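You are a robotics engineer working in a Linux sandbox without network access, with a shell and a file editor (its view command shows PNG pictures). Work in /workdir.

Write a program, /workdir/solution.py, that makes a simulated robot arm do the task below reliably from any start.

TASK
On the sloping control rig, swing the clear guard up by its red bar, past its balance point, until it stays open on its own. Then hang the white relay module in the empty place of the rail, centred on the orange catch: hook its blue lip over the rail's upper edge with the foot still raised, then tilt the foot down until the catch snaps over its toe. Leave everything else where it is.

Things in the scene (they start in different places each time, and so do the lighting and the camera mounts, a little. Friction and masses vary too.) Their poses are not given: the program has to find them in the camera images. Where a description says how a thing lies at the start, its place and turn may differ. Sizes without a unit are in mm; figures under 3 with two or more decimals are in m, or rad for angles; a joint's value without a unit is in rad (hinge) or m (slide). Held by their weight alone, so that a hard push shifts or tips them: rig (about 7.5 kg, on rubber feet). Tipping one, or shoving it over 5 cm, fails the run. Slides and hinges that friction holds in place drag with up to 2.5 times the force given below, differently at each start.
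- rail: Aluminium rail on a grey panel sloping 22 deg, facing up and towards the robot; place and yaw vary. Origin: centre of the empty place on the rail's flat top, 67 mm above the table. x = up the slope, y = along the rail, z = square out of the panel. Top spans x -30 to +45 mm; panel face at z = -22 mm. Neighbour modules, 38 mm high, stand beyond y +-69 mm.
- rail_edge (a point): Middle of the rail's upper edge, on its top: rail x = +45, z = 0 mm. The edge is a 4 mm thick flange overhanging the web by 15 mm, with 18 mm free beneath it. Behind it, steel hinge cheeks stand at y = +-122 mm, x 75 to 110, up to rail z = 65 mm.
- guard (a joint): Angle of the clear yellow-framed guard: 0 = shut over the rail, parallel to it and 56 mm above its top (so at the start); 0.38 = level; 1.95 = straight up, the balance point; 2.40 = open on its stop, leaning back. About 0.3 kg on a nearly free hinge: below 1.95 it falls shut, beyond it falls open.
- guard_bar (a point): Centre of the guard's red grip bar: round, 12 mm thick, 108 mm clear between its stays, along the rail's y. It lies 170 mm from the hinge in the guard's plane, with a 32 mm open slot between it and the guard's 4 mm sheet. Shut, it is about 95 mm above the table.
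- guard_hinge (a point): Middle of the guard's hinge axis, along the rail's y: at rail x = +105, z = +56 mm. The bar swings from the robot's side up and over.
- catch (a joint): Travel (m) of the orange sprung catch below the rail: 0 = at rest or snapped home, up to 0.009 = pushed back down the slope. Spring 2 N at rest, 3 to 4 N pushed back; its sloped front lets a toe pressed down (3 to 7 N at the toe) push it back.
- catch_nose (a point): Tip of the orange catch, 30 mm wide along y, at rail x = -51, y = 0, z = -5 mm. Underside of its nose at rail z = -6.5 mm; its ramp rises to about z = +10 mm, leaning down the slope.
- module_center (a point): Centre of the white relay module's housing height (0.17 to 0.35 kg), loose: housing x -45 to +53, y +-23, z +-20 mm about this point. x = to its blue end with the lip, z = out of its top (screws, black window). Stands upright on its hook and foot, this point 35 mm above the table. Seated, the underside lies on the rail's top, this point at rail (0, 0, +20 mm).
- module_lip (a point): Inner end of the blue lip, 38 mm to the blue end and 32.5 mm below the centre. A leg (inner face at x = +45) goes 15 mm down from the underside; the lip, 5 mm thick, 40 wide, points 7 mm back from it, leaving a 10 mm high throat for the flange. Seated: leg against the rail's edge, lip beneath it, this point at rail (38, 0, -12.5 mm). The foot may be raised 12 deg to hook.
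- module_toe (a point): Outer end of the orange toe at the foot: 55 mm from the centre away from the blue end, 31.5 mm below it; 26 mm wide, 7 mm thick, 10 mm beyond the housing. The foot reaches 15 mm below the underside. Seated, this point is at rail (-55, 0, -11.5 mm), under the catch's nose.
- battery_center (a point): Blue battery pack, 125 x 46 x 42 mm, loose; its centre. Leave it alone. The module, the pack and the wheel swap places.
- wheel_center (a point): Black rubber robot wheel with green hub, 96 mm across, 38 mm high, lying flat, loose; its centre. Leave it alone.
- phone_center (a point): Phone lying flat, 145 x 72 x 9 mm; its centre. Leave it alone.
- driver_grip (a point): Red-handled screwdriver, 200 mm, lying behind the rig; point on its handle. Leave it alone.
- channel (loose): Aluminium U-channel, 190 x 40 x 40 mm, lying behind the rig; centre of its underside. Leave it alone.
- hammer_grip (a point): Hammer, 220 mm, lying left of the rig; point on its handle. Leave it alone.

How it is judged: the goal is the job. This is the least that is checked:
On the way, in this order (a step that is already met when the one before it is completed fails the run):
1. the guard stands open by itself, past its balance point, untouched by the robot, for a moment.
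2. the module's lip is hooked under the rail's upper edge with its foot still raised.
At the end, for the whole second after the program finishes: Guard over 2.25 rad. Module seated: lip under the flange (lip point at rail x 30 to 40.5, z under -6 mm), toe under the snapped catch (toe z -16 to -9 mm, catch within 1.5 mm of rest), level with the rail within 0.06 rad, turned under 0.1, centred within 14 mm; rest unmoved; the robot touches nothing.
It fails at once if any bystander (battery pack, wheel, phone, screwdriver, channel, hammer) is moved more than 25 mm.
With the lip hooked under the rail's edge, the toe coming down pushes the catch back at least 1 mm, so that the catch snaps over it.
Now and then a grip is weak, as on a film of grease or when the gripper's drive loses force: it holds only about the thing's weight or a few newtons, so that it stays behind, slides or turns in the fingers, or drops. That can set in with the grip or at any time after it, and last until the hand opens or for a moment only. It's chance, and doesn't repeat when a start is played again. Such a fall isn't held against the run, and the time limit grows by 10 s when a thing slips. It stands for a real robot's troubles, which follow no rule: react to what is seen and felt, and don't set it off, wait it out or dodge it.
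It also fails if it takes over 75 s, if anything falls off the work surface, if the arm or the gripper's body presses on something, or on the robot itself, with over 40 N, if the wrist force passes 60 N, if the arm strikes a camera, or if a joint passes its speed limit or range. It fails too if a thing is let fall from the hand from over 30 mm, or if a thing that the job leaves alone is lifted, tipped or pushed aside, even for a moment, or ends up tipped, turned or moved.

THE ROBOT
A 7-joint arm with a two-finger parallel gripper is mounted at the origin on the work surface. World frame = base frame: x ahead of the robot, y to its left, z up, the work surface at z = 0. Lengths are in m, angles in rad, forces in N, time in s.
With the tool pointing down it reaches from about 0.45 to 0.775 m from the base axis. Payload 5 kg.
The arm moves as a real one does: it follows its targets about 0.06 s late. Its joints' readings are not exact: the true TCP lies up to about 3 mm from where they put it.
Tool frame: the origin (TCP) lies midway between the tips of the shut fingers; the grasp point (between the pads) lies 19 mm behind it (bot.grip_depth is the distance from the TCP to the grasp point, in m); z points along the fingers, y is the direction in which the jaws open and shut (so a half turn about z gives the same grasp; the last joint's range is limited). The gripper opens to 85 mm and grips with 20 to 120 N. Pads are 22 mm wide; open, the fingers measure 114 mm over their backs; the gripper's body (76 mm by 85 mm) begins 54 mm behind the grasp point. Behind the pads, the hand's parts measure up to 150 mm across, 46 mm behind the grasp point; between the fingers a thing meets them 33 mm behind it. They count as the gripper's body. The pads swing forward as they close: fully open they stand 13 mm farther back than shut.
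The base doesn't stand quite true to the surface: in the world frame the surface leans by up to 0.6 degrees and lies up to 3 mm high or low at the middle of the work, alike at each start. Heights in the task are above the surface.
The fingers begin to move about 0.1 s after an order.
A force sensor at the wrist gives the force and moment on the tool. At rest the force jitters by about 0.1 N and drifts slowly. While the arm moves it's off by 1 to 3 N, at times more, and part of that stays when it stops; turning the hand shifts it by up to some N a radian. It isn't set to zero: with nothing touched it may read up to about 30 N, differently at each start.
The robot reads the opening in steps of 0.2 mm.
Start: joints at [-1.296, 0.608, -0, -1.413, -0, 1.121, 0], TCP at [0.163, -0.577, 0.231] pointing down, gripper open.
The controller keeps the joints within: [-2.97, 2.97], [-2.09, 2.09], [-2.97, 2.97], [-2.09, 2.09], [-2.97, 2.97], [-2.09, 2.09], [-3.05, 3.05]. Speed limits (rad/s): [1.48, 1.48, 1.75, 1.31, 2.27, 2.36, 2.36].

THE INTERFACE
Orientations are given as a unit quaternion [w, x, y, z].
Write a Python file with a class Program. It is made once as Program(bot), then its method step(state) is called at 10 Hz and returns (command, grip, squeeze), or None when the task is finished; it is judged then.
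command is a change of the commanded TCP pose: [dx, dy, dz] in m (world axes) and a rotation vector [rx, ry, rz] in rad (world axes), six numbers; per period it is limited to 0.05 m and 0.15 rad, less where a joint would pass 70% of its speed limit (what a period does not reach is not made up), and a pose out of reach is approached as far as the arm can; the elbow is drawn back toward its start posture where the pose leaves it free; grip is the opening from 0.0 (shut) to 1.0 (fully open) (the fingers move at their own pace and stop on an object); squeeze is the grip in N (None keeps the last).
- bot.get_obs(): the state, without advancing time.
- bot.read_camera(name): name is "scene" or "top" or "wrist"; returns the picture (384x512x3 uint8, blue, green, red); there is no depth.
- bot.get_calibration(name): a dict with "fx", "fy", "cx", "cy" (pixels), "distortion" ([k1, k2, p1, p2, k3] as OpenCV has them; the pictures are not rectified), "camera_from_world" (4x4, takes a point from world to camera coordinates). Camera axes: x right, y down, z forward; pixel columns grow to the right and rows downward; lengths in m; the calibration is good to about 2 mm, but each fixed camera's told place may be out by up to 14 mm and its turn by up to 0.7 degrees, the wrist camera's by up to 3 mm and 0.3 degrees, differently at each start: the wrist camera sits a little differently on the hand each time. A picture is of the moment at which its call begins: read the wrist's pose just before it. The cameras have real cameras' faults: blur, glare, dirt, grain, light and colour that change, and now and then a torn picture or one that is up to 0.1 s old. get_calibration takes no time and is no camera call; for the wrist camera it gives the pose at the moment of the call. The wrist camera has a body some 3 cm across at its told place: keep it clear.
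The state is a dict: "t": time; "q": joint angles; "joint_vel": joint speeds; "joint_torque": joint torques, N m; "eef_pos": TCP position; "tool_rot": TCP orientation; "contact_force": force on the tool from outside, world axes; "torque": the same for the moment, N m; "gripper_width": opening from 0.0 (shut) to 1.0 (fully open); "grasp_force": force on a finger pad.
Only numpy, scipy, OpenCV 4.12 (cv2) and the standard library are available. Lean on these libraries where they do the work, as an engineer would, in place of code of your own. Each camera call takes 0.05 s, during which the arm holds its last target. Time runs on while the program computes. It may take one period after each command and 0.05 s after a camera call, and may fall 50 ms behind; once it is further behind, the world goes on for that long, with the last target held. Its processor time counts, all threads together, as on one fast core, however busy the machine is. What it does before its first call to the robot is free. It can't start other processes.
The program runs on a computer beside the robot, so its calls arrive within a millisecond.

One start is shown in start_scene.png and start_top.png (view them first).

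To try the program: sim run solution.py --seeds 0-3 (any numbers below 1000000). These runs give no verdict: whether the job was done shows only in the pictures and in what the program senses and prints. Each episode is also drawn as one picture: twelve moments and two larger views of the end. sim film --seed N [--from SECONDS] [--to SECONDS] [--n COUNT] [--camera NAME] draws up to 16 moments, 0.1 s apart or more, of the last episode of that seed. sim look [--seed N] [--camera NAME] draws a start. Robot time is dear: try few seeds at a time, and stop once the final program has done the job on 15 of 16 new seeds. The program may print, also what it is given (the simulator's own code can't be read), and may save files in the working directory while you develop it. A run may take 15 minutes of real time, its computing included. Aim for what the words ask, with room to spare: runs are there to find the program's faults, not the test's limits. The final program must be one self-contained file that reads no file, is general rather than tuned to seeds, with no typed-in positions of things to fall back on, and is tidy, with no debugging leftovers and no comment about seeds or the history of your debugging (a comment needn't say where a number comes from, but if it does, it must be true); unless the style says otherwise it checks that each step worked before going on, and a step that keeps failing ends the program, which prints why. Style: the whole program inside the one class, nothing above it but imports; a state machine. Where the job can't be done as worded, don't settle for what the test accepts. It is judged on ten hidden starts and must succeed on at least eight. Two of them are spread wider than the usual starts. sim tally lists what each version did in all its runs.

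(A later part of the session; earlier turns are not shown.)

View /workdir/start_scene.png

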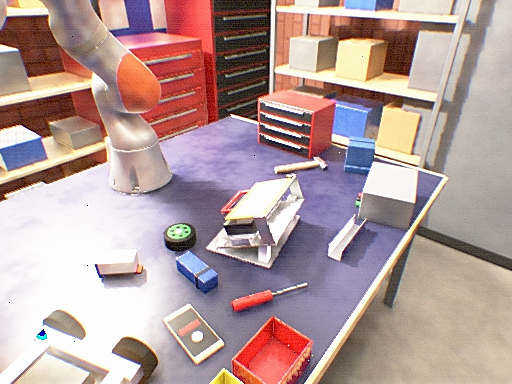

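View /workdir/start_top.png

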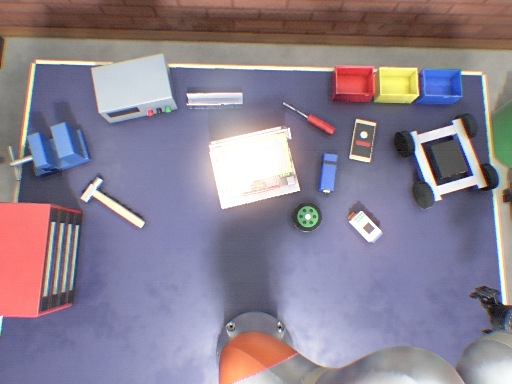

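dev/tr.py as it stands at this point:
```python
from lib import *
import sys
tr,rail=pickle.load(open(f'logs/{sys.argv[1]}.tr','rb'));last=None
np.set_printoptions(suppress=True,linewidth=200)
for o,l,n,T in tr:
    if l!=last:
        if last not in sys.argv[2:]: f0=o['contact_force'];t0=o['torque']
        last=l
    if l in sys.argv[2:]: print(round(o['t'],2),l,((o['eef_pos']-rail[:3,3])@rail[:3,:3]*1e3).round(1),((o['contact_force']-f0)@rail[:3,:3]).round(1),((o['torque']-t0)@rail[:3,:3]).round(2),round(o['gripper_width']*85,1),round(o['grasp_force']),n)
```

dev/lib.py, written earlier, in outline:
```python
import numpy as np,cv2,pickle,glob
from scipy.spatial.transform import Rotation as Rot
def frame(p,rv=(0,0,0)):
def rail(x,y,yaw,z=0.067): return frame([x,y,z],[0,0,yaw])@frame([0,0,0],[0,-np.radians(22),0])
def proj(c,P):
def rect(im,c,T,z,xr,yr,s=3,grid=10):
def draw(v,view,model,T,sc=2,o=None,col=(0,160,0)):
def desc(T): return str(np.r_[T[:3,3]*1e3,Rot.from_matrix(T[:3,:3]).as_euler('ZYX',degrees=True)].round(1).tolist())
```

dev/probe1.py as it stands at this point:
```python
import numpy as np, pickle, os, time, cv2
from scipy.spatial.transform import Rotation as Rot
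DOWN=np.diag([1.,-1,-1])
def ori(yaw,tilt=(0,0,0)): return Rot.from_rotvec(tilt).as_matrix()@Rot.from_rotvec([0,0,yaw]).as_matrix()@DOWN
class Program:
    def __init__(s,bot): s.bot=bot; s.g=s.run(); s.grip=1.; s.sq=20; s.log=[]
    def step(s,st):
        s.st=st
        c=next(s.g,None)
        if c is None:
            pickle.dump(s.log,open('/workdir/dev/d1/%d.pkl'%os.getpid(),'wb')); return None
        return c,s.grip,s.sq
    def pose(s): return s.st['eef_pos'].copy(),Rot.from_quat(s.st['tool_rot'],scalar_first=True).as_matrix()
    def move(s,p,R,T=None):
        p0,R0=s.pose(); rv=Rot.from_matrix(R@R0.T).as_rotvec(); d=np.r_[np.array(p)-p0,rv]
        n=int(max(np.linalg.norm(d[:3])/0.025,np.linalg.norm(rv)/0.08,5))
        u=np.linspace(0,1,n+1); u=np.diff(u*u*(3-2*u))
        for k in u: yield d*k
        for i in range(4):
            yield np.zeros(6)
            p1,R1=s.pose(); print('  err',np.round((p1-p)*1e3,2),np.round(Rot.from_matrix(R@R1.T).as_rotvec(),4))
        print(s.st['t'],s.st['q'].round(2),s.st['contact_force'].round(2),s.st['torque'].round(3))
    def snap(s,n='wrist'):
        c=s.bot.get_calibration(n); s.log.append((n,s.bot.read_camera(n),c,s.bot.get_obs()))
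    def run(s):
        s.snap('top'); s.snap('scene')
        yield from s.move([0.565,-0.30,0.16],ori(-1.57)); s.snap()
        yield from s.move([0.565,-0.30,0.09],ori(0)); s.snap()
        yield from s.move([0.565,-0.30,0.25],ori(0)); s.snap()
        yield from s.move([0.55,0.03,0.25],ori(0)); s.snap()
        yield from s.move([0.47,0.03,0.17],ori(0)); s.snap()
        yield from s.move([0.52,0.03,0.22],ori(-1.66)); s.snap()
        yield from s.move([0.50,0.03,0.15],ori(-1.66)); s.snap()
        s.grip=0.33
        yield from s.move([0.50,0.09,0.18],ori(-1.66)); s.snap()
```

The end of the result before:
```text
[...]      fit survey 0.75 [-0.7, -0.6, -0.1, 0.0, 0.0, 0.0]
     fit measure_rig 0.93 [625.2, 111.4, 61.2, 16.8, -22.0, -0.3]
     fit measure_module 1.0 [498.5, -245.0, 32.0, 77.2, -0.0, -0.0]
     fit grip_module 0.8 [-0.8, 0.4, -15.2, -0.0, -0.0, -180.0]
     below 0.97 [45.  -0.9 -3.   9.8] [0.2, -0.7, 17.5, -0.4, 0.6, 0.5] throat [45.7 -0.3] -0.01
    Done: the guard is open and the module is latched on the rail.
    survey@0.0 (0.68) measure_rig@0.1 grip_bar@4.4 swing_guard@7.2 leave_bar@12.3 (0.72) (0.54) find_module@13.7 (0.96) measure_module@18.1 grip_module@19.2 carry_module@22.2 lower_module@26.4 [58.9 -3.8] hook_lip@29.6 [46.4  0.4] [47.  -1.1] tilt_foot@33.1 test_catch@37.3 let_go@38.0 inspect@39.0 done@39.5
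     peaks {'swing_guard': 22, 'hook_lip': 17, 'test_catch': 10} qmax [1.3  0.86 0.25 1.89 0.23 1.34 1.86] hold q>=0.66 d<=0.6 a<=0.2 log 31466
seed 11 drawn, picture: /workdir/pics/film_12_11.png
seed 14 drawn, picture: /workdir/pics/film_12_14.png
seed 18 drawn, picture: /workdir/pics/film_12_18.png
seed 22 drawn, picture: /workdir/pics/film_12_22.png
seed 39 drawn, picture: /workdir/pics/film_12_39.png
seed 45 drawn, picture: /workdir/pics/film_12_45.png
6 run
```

```bash
cd /workdir/dev; cat > nt.py <<'E'
import pickle,sys
n,c=pickle.load(open(f'logs/{sys.argv[1]}.nt','rb'))
best={}
for r in n:
    if float(sys.argv[2])<=r[0]<=float(sys.argv[3]) and r[3]>best.get(r[2],(0,0,0,-1))[3]: best[r[2]]=r
for r in best.values(): print(*r)
E
for a in "22145 24 36" "22147 23 34" "30847 22 34"; do echo == $a; python3 nt.py $a; set -- $a; python3 tr.py $1 lower_module hook_lip | tail -22; done; python3 tr.py 22146 carry_module put_back | head -24;  python3 nt.py 22146 19 22; cd ..; sim tally | tail -2; sim film --seed 18 --from 32.4 --to 33.9 --n 16 --camera wrist
```

```text
== 22145 24 36
25.1 grip_module 22 0.83 [-0.3, 0.2, -16.1, -0.0, 0.0, -180.0]
25.7 refit 23 0.85 [-0.3, 0.3, -15.9, -0.0, 0.2, -180.0]
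26.2 refit 24 0.86 [-0.3, 0.2, -16.0, -0.0, 0.2, -180.0]
26.2 refit 25 0.85 [-0.3, 0.2, -16.0, -0.0, 0.2, -180.0]
28.9 refit 26 0.8 [-0.4, 0.1, -16.0, -0.2, 0.3, -180.0]
30.5 refit 27 0.76 [-0.3, 0.1, -16.5, -0.4, 0.3, 180.0]
31.2 refit 28 0.78 [-0.6, 0.0, -15.3, -0.7, 0.4, -180.0]
32.8 refit 29 0.68 [-0.9, -0.1, -14.4, -0.4, 0.5, -180.0]
33.2 refit 30 0.68 [-0.9, -0.1, -14.3, -0.4, 0.5, -180.0]
33.6 refit 31 0.68 [-0.8, -0.1, -14.6, -0.5, 0.3, -180.0]
34.3 refit 32 0.78 [-0.7, 0.0, -15.2, -0.7, 0.4, -180.0]
34.8 refit 33 0.68 [-0.9, -0.1, -14.4, -0.4, 0.5, -180.0]
35.2 refit 34 0.69 [-1.0, -0.1, -14.1, -0.4, 0.5, -180.0]
== 22147 23 34
24.1 grip_module 16 0.8 [-0.1, 0.1, -15.6, -4.6, -0.0, -180.0]
24.6 refit 17 0.8 [-0.1, 0.4, -15.7, -5.1, -0.1, -179.9]
25.2 refit 18 0.8 [-0.1, 0.3, -15.7, -5.1, -0.1, -179.9]
25.2 refit 19 0.8 [-0.1, 0.3, -15.8, -5.1, -0.1, -179.9]
28.2 refit 20 0.8 [-0.1, 0.3, -16.0, -5.1, -0.1, -179.9]
29.7 refit 21 0.68 [-0.1, 0.3, -16.3, -5.0, -0.3, -179.9]
30.5 refit 22 0.64 [0.3, 0.7, -17.0, -4.5, -0.1, -180.0]
32.0 refit 23 0.75 [0.4, 0.4, -17.5, -4.6, -0.1, -180.0]
32.5 refit 24 0.75 [0.3, 0.4, -17.2, -4.8, -0.1, -180.0]
32.9 refit 25 0.76 [0.4, 0.4, -17.7, -4.7, -0.1, 180.0]
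== 30847 22 34
22.5 grip_module 16 0.73 [-0.3, -0.4, -15.7, -0.0, -0.0, 180.0]
23.1 refit 17 0.71 [-0.4, -0.3, -15.6, -0.0, -0.2, 180.0]
23.6 refit 18 0.73 [-0.4, -0.4, -15.4, -0.0, -0.2, 180.0]
23.6 refit 19 0.73 [-0.4, -0.4, -15.4, -0.0, -0.2, 180.0]
25.5 refit 20 0.8 [-0.5, -0.4, -15.4, -0.0, -0.1, -180.0]
27.1 refit 21 0.73 [-0.5, -0.5, -15.5, -0.2, -0.2, 180.0]
27.8 refit 22 0.71 [-0.4, -0.5, -15.7, -0.4, -0.2, 180.0]
29.4 refit 23 0.76 [-0.4, -0.5, -15.7, -0.4, -0.2, 180.0]
29.8 refit 24 0.8 [-0.4, -0.5, -15.7, -0.4, -0.2, 180.0]
29.9 refit 25 0.8 [-0.4, -0.5, -15.6, -0.4, -0.3, 180.0]
30.7 refit 26 0.8 [-0.5, -0.5, -15.6, -0.4, -0.4, 180.0]
31.1 refit 27 0.76 [-0.5, -0.5, -15.6, -0.4, -0.4, 180.0]
31.6 refit 28 0.8 [-0.5, -0.5, -15.7, -0.4, -0.4, 180.0]
32.0 refit 29 0.8 [-0.5, -0.5, -15.7, -0.4, -0.4, 180.0]
32.5 refit 30 0.76 [-0.5, -0.5, -15.6, -0.4, -0.4, 180.0]
33.0 refit 31 0.8 [0.0, -0.5, -15.2, -0.4, 0.4, 180.0]
33.4 refit 32 0.73 [1.3, -0.5, -13.9, -0.4, 2.3, 180.0]
19.2 grip_module 13 0.8 [-0.6, -0.5, -15.7, -0.1, 0.1, -180.0]
19.8 refit 14 0.8 [-0.6, -0.4, -4.0, -0.3, 0.3, -180.0]
19.8 refit 15 0.8 [-0.6, -0.3, -3.3, -0.4, 0.6, -180.0]
version 5, dev/run.py: 6 runs, on seeds 11,14,18,22,39,45; peak wrist force 25 N, highest fall 2 mm, largest shift of a thing to be left alone 0 mm
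The program as it stands hasn't run.
picture: /workdir/pics/part_0_18.png
Traceback (most recent call last):
  File "/workdir/dev/tr.py", line 1, in <module>
    from lib import *
  File "/workdir/dev/lib.py", line 2, in <module>
    from scipy.spatial.transform import Rotation as Rot
  File "scipy/spatial/_ckdtree.pyx", line 11, in init scipy.spatial._ckdtree
  File "/workdir/dev/nt.py", line 5, in <module>
    if float(sys.argv[2])<=r[0]<=float(sys.argv[3]) and r[3]>best.get(r[2],(0,0,0,-1))[3]: best[r[2]]=r
       ~~~~~^^^^^^^^^^^^^
ValueError: could not convert string to float: 'lower_module'
Traceback (most recent call last):
  File "/workdir/dev/tr.py", line 1, in <module>
    from lib import *
  File "/workdir/dev/lib.py", line 2, in <module>
    from scipy.spatial.transform import Rotation as Rot
  File "scipy/spatial/_ckdtree.pyx", line 11, in init scipy.spatial._ckdtree
  File "/workdir/dev/nt.py", line 5, in <module>
    if float(sys.argv[2])<=r[0]<=float(sys.argv[3]) and r[3]>best.get(r[2],(0,0,0,-1))[3]: best[r[2]]=r
       ~~~~~^^^^^^^^^^^^^
ValueError: could not convert string to float: 'lower_module'
Traceback (most recent call last):
  File "/workdir/dev/tr.py", line 1, in <module>
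    from lib import *
  File "/workdir/dev/lib.py", line 2, in <module>
    from scipy.spatial.transform import Rotation as Rot
  File "scipy/spatial/_ckdtree.pyx", line 11, in init scipy.spatial._ckdtree
  File "/workdir/dev/nt.py", line 5, in <module>
    if float(sys.argv[2])<=r[0]<=float(sys.argv[3]) and r[3]>best.get(r[2],(0,0,0,-1))[3]: best[r[2]]=r
       ~~~~~^^^^^^^^^^^^^
ValueError: could not convert string to float: 'lower_module'
Traceback (most recent call last):
  File "/workdir/dev/tr.py", line 1, in <module>
    from lib import *
  File "/workdir/dev/lib.py", line 2, in <module>
    from scipy.spatial.transform import Rotation as Rot
  File "scipy/spatial/_ckdtree.pyx", line 11, in init scipy.spatial._ckdtree
  File "/workdir/dev/nt.py", line 5, in <module>
    if float(sys.argv[2])<=r[0]<=float(sys.argv[3]) and r[3]>best.get(r[2],(0,0,0,-1))[3]: best[r[2]]=r
       ~~~~~^^^^^^^^^^^^^
ValueError: could not convert string to float: 'carry_module'
```

```bash
cd /workdir/dev; mv nt.py notes.py; rm -rf __pycache__; python3 tr.py 30847 hook_lip | tail -10; python3 tr.py 22146 grip_module carry_module put_back | sed -n 22,52p
python3 - <<'E'
from lib import *
A=pickle.load(open('logs/22145.pkl','rb'));B=pickle.load(open('logs/22147.pkl','rb'));C=pickle.load(open('logs/30847.pkl','rb'))
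sheet([cv2.resize(e[1][120:384,200:464],None,fx=2,fy=2,interpolation=cv2.INTER_CUBIC) for e in (A[22],A[27],A[34],B[16],B[22],B[25],C[16],C[30],C[32])],3)
E
```

View /workdir/dev/a.png

View /workdir/pics/part_0_18.png

```text
32.3 hook_lip [ 5.3 -0.4 15. ] [ 0.1  0.2 -5.1] [ 0.08 -0.14 -0.01] 45.0 62 0
32.4 hook_lip [ 4.7 -0.4 15.1] [-0.  -0.3 -5.3] [ 0.09 -0.15  0.  ] 45.0 62 0
32.5 hook_lip [ 4.1 -0.4 15.2] [ 0.   0.  -4.7] [ 0.09 -0.15 -0.01] 45.0 62 0
32.65 hook_lip [ 3.5 -0.4 15.3] [-0.1 -0.4 -4.8] [ 0.1  -0.16  0.  ] 45.0 62 0
32.75 hook_lip [ 2.9 -0.4 15.4] [ 0.   0.  -4.8] [ 0.11 -0.21 -0.01] 45.0 62 0
32.85 hook_lip [ 2.5 -0.4 15.5] [ 2.3 -0.3 -6. ] [ 0.08 -0.61 -0.01] 45.0 62 0
32.95 hook_lip [ 2.  -0.4 15.6] [ 2.1 -0.2 -5.6] [ 0.09 -0.62 -0.01] 45.0 61 0
33.1 hook_lip [ 1.3 -0.4 15.7] [ 2.2 -0.3 -5.8] [ 0.04 -0.6  -0.02] 45.0 63 0
33.2 hook_lip [ 0.8 -0.4 15.8] [ 2.1 -0.1 -6.3] [ 0.09 -0.65 -0.01] 45.0 64 0
33.3 hook_lip [ 0.2 -0.4 15.9] [ 2.9  0.1 -5.8] [ 0.11 -0.79 -0.01] 45.0 63 0
18.43 grip_module [ -78.  -239.6  -18.7] [-0.3 -0.4 -0. ] [ 0.02  0.   -0.01] 56.9 0 0
18.53 grip_module [ -78.  -239.6  -18.7] [-0.2 -0.4 -0.2] [ 0.03  0.01 -0.02] 49.1 0 0
18.63 grip_module [ -78.1 -239.5  -18.7] [-0.3  0.1  1. ] [ 0.1   0.15 -0.04] 46.0 0 0
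18.73 grip_module [ -78.  -239.6  -18.6] [ 0.3 -0.2  2.7] [ 0.04  0.05 -0.03] 45.5 21 0
18.83 grip_module [ -78.  -239.6  -18.6] [-0.  -0.8 -0. ] [-0.03 -0.06 -0.02] 45.5 21 0
18.93 grip_module [ -78.  -239.6  -18.6] [-0.6 -0.6 -1.5] [-0.01 -0.03 -0.02] 45.5 21 0
19.03 grip_module [ -78.  -239.5  -18.4] [-1.1 -0.6 -1.9] [ 0.    0.01 -0.02] 45.5 21 0
19.13 grip_module [ -77.9 -239.5  -18.2] [-1.  -0.4 -1.5] [ 0.02 -0.   -0.02] 45.7 16 0
19.23 carry_module [ -77.8 -239.5  -18. ] [-0.9 -0.5 -1.6] [ 0.01  0.01 -0.02] 45.7 16 0
19.38 carry_module [ -77.6 -239.5  -17.3] [-0.8 -0.3 -1.7] [ 0.01 -0.01 -0.01] 45.7 16 0
19.48 carry_module [ -76.8 -239.5  -15.3] [-0.8 -0.2 -1.6] [ 0.01  0.02 -0.01] 45.7 15 0
19.58 carry_module [ -75.5 -239.5  -12.3] [-1.2  0.4 -1. ] [ 0.02  0.04 -0.  ] 45.7 13 0
19.68 carry_module [ -74.3 -239.6   -9.2] [-0.9  0.4 -1. ] [ 0.03  0.03 -0.  ] 45.7 12 0
19.78 put_back [ -73.5 -239.6   -7.3] [-1.  -0.2 -1.4] [ 0.01 -0.   -0.02] 45.5 16 0
20.45 put_back [ -73.  -239.5   -6.1] [-1.1  0.1 -1.9] [ 0.01 -0.03 -0.01] 45.5 16 0
20.55 put_back [ -72.5 -239.5   -4.7] [-0.7 -0.1 -1.9] [ 0.01  0.01 -0.  ] 45.5 16 0
20.65 put_back [ -72.2 -239.6   -4.1] [-0.9 -0.2 -1.6] [-0.01  0.01  0.01] 45.5 16 0
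20.75 put_back [ -72.2 -239.6   -4.1] [-0.6 -0.2 -0.7] [-0.04  0.03 -0.  ] 45.5 16 0
20.85 put_back [ -72.3 -239.6   -4.3] [0.  0.5 1.7] [ 0.08  0.11 -0.04] 45.5 17 0
20.95 put_back [ -72.4 -239.6   -4.8] [-0.2  0.5  1.5] [ 0.06  0.12 -0.03] 45.5 17 0
21.05 put_back [ -72.6 -239.6   -5.2] [0.1 0.3 2.1] [ 0.08  0.12 -0.02] 45.5 17 0
21.15 put_back [ -72.8 -239.6   -5.7] [-0.1  0.5  2.1] [ 0.07  0.12 -0.04] 45.5 17 0
21.25 put_back [ -73.  -239.6   -6.2] [-0.1  0.5  2.2] [ 0.07  0.13 -0.03] 45.5 18 0
21.35 put_back [ -73.2 -239.6   -6.6] [0.1 0.4 2.1] [ 0.07  0.12 -0.04] 45.5 18 0
21.45 put_back [ -73.4 -239.6   -7.1] [0.1 0.3 1.9] [ 0.08  0.13 -0.04] 45.5 18 0
21.55 put_back [ -73.5 -239.6   -7.5] [-0.   0.2  1.9] [ 0.06  0.13 -0.04] 45.5 16 0
21.65 put_back [ -73.8 -239.6   -8. ] [0.1 0.5 1.6] [ 0.06  0.13 -0.03] 45.5 16 0
21.75 put_back [ -73.9 -239.6   -8.5] [0.5 0.5 1.7] [ 0.06  0.12 -0.02] 45.5 16 0
21.85 put_back [ -74.1 -239.6   -8.9] [0.2 0.2 1.9] [ 0.07  0.11 -0.03] 45.5 16 0
24.2 grip_module [ -20.1 -225.1   83.2] [0. 0. 0.] [0. 0. 0.] 85.0 0 0
24.45 grip_module [ -22.1 -226.    79.9] [ 0.1 -0.2  0.8] [ 0.01 -0.01 -0.03] 85.0 0 0
```

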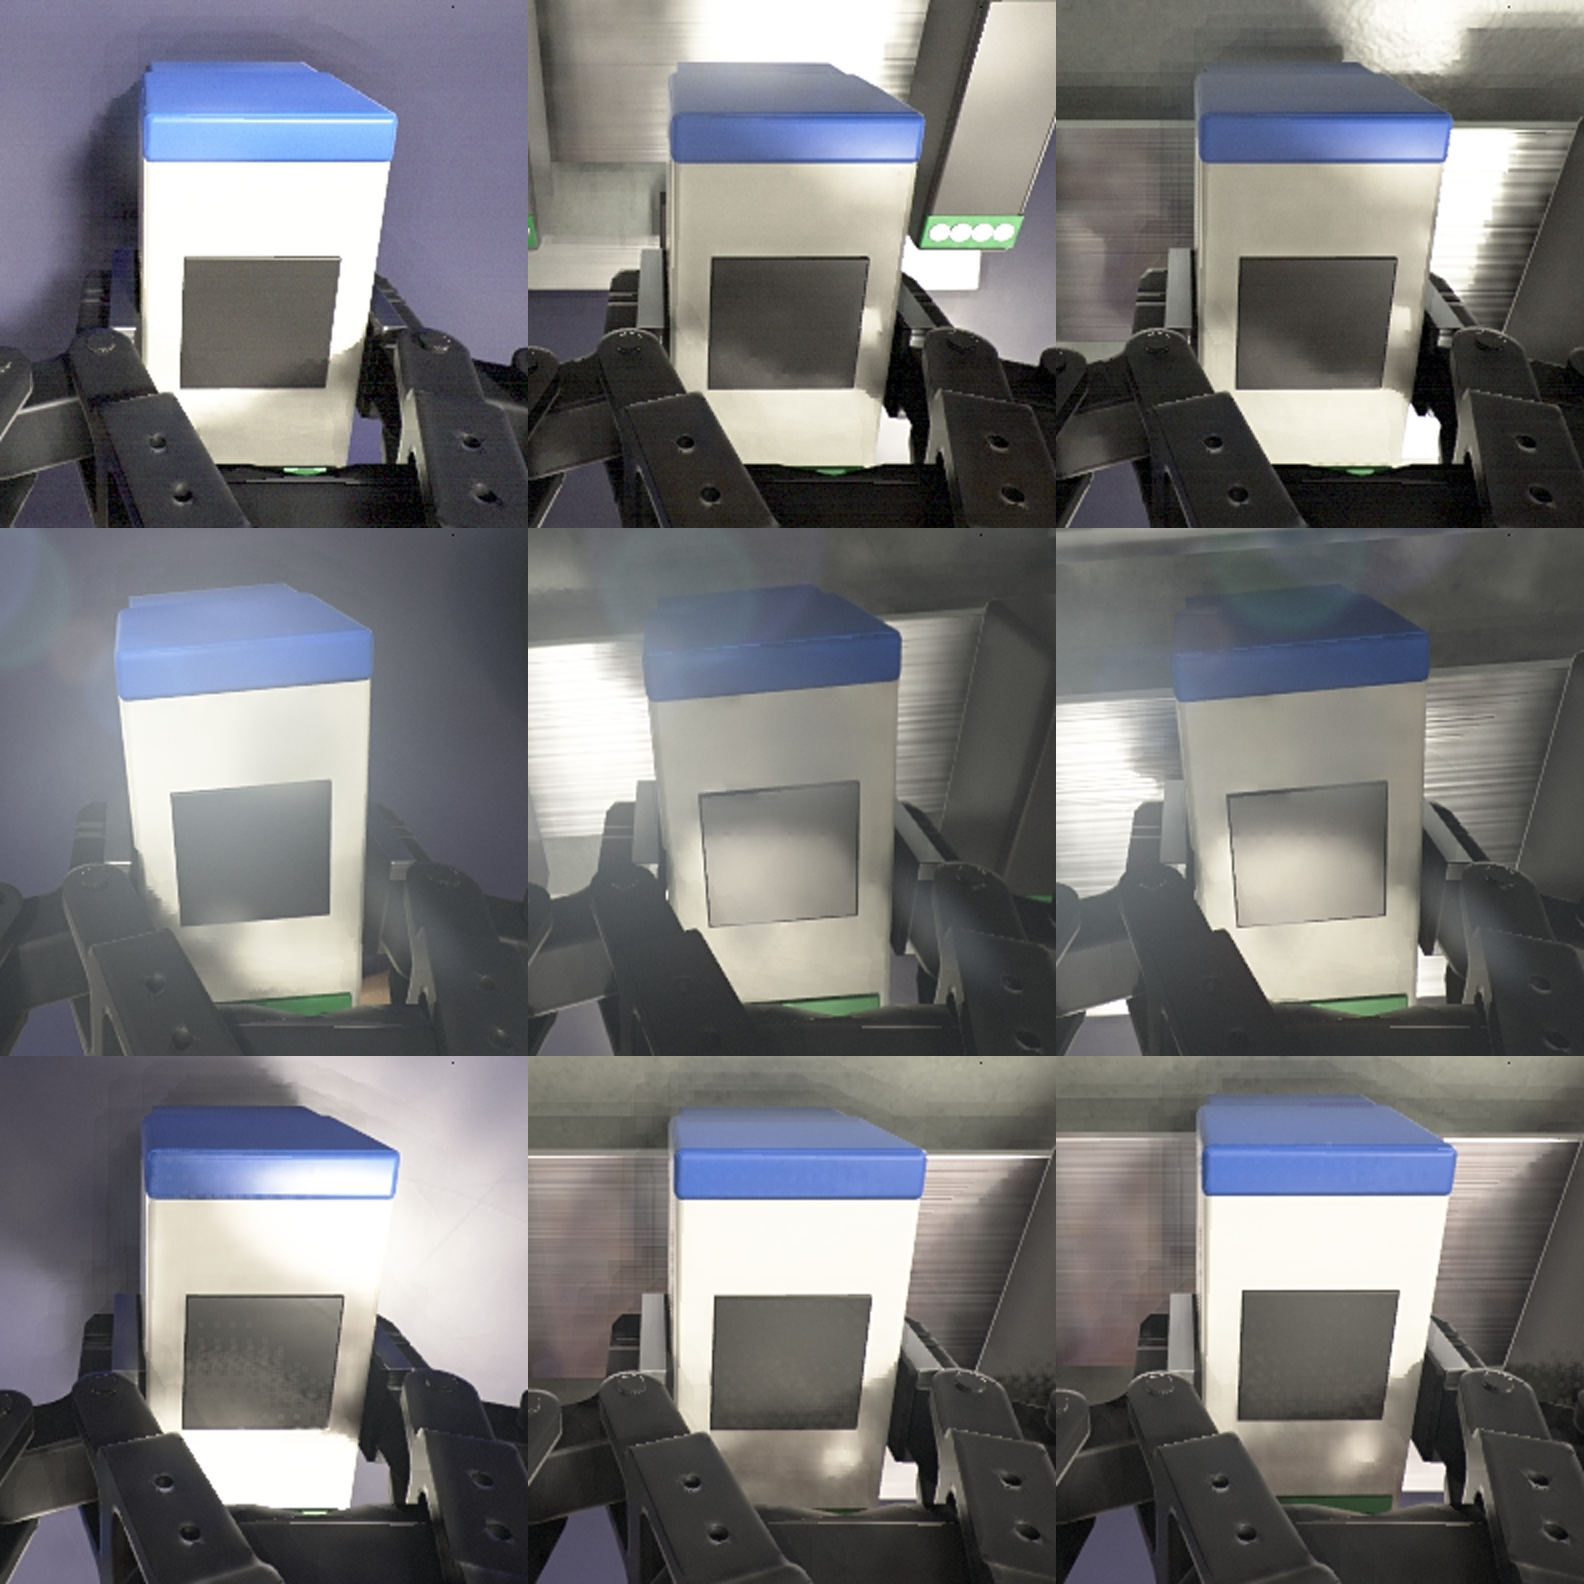

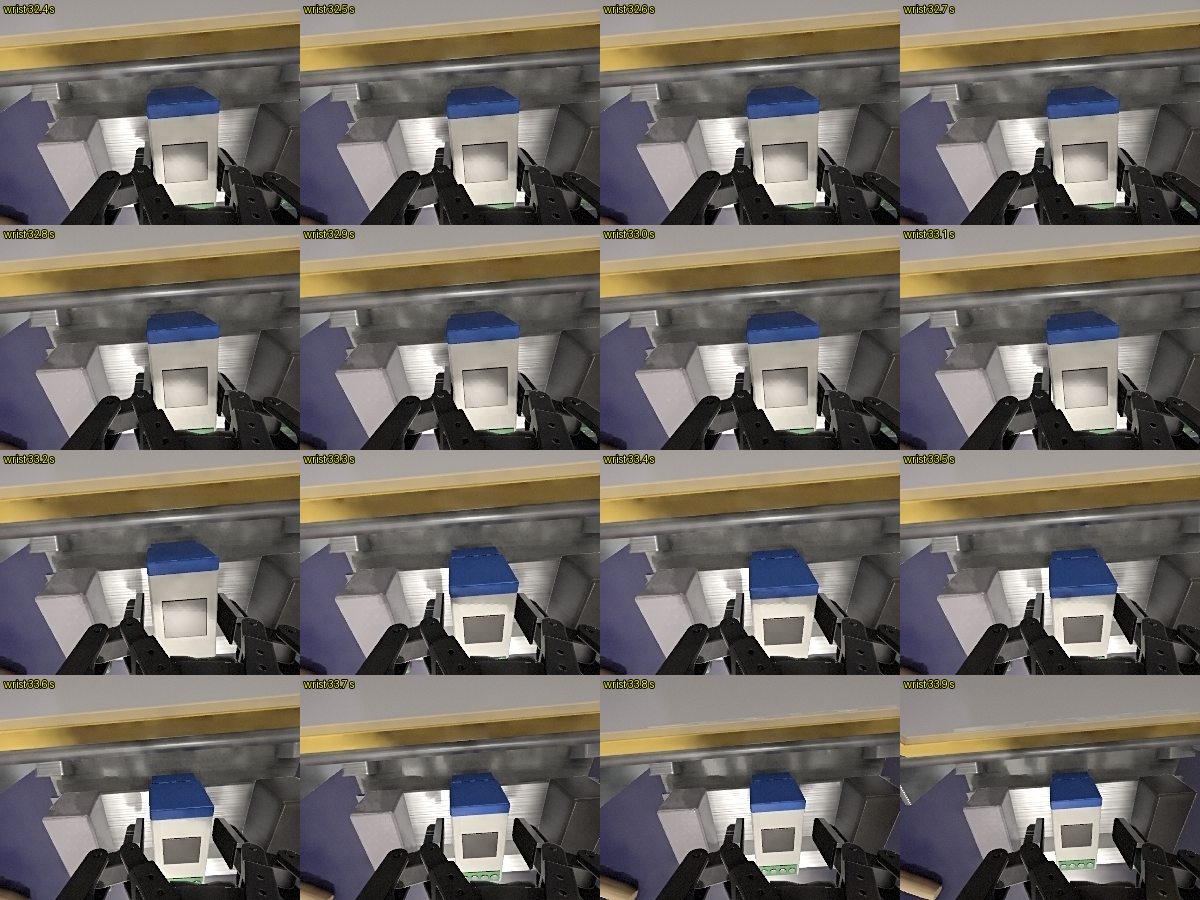

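```bash
cd /workdir; python3 - <<'E'
s=open('dev/probe1.py').read()
s=s[:s.index("    def run(s):")].replace("pickle.dump(s.log,open('/workdir/dev/d1/%d.pkl'%os.getpid(),'wb')); ","")+'''    def run(s):
        p=[0.15,-0.53,0.1]; az=np.arctan2(p[1],p[0])
        for tw in (1.5,2.9,3.05,3.14,3.2):
            print('twist',tw); yield from s.move(p,ori(az+tw))
        for z in (0.15,0.05,0.15,0.05):
            p[2]=z; yield from s.move(p,ori(az+3.2)); print(s.st['q'][6])
'''
open('dev/probe2.py','w').write(s)
E
sim run dev/probe2.py --seeds 0 | awk '/err/{e=$0;next}{if(e)print e;e="";print}'
```

```text
seed 0: ran (11.9 s)
  peaks (forces smoothed over 0.04 s; joint_speed as a share of its limit): {'wrist_N': 3.8, 'joint_speed': 0.46}
  printed:
    twist 1.5
      err [-0.03 -0.    0.  ] [ 0. -0.  0.]
    2.2 [-1.45  0.7   0.21 -1.66 -0.19  0.79 -1.36] [  3.61   8.4  -15.18] [ 0.148 -0.121 -0.023]
    twist 2.9
      err [ 0.02  0.02 -0.01] [-0. -0. -0.]
    4.3 [-1.53  0.72  0.33 -1.66 -0.3   0.81 -2.68] [  3.87   7.32 -14.76] [ 0.207 -0.294 -0.086]
    twist 3.05
      err [0.01 0.   0.  ] [ 0.  0. -0.]
    5.2 [-1.51  0.71  0.3  -1.66 -0.27  0.8  -2.85] [  3.94   7.06 -15.2 ] [ 0.227 -0.289 -0.078]
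    twist 3.14
      err [-0.01 -0.01  0.  ] [ 0. -0. -0.]
    6.1 [-1.52  0.72  0.31 -1.66 -0.28  0.8  -2.93] [  4.35   7.2  -14.81] [ 0.238 -0.299 -0.083]
    twist 3.2
      err [-0.  0.  0.] [-0.  0.  0.]
    7.0 [-1.53  0.72  0.33 -1.66 -0.3   0.81 -2.97] [  4.19   7.52 -14.81] [ 0.265 -0.288 -0.073]
      err [ 0.01  0.01 -0.  ] [-0. -0. -0.]
    7.9 [-1.56  0.64  0.37 -1.65 -0.28  0.91 -2.99] [  4.55   7.56 -15.24] [ 0.259 -0.312 -0.082]
    -2.988716660108727
      err [-0.01  0.   -0.  ] [ 0. -0.  0.]
    8.8 [-1.52  0.81  0.31 -1.67 -0.34  0.72 -2.94] [  4.48   7.04 -14.82] [ 0.239 -0.309 -0.071]
    -2.94126527542352
      err [0.01 0.   0.  ] [-0.  0.  0.]
    9.7 [-1.57  0.65  0.39 -1.65 -0.29  0.91 -2.98] [  4.42   6.94 -15.23] [ 0.227 -0.303 -0.066]
    -2.979631841444872
      err [ 0. -0.  0.] [ 0. -0. -0.]
    10.6 [-1.53  0.81  0.33 -1.67 -0.36  0.72 -2.93] [  4.54   7.1  -14.55] [ 0.237 -0.292 -0.058]
    -2.9305010424245075
seed 0 drawn, picture: /workdir/pics/film_13_0.png
1 run
```

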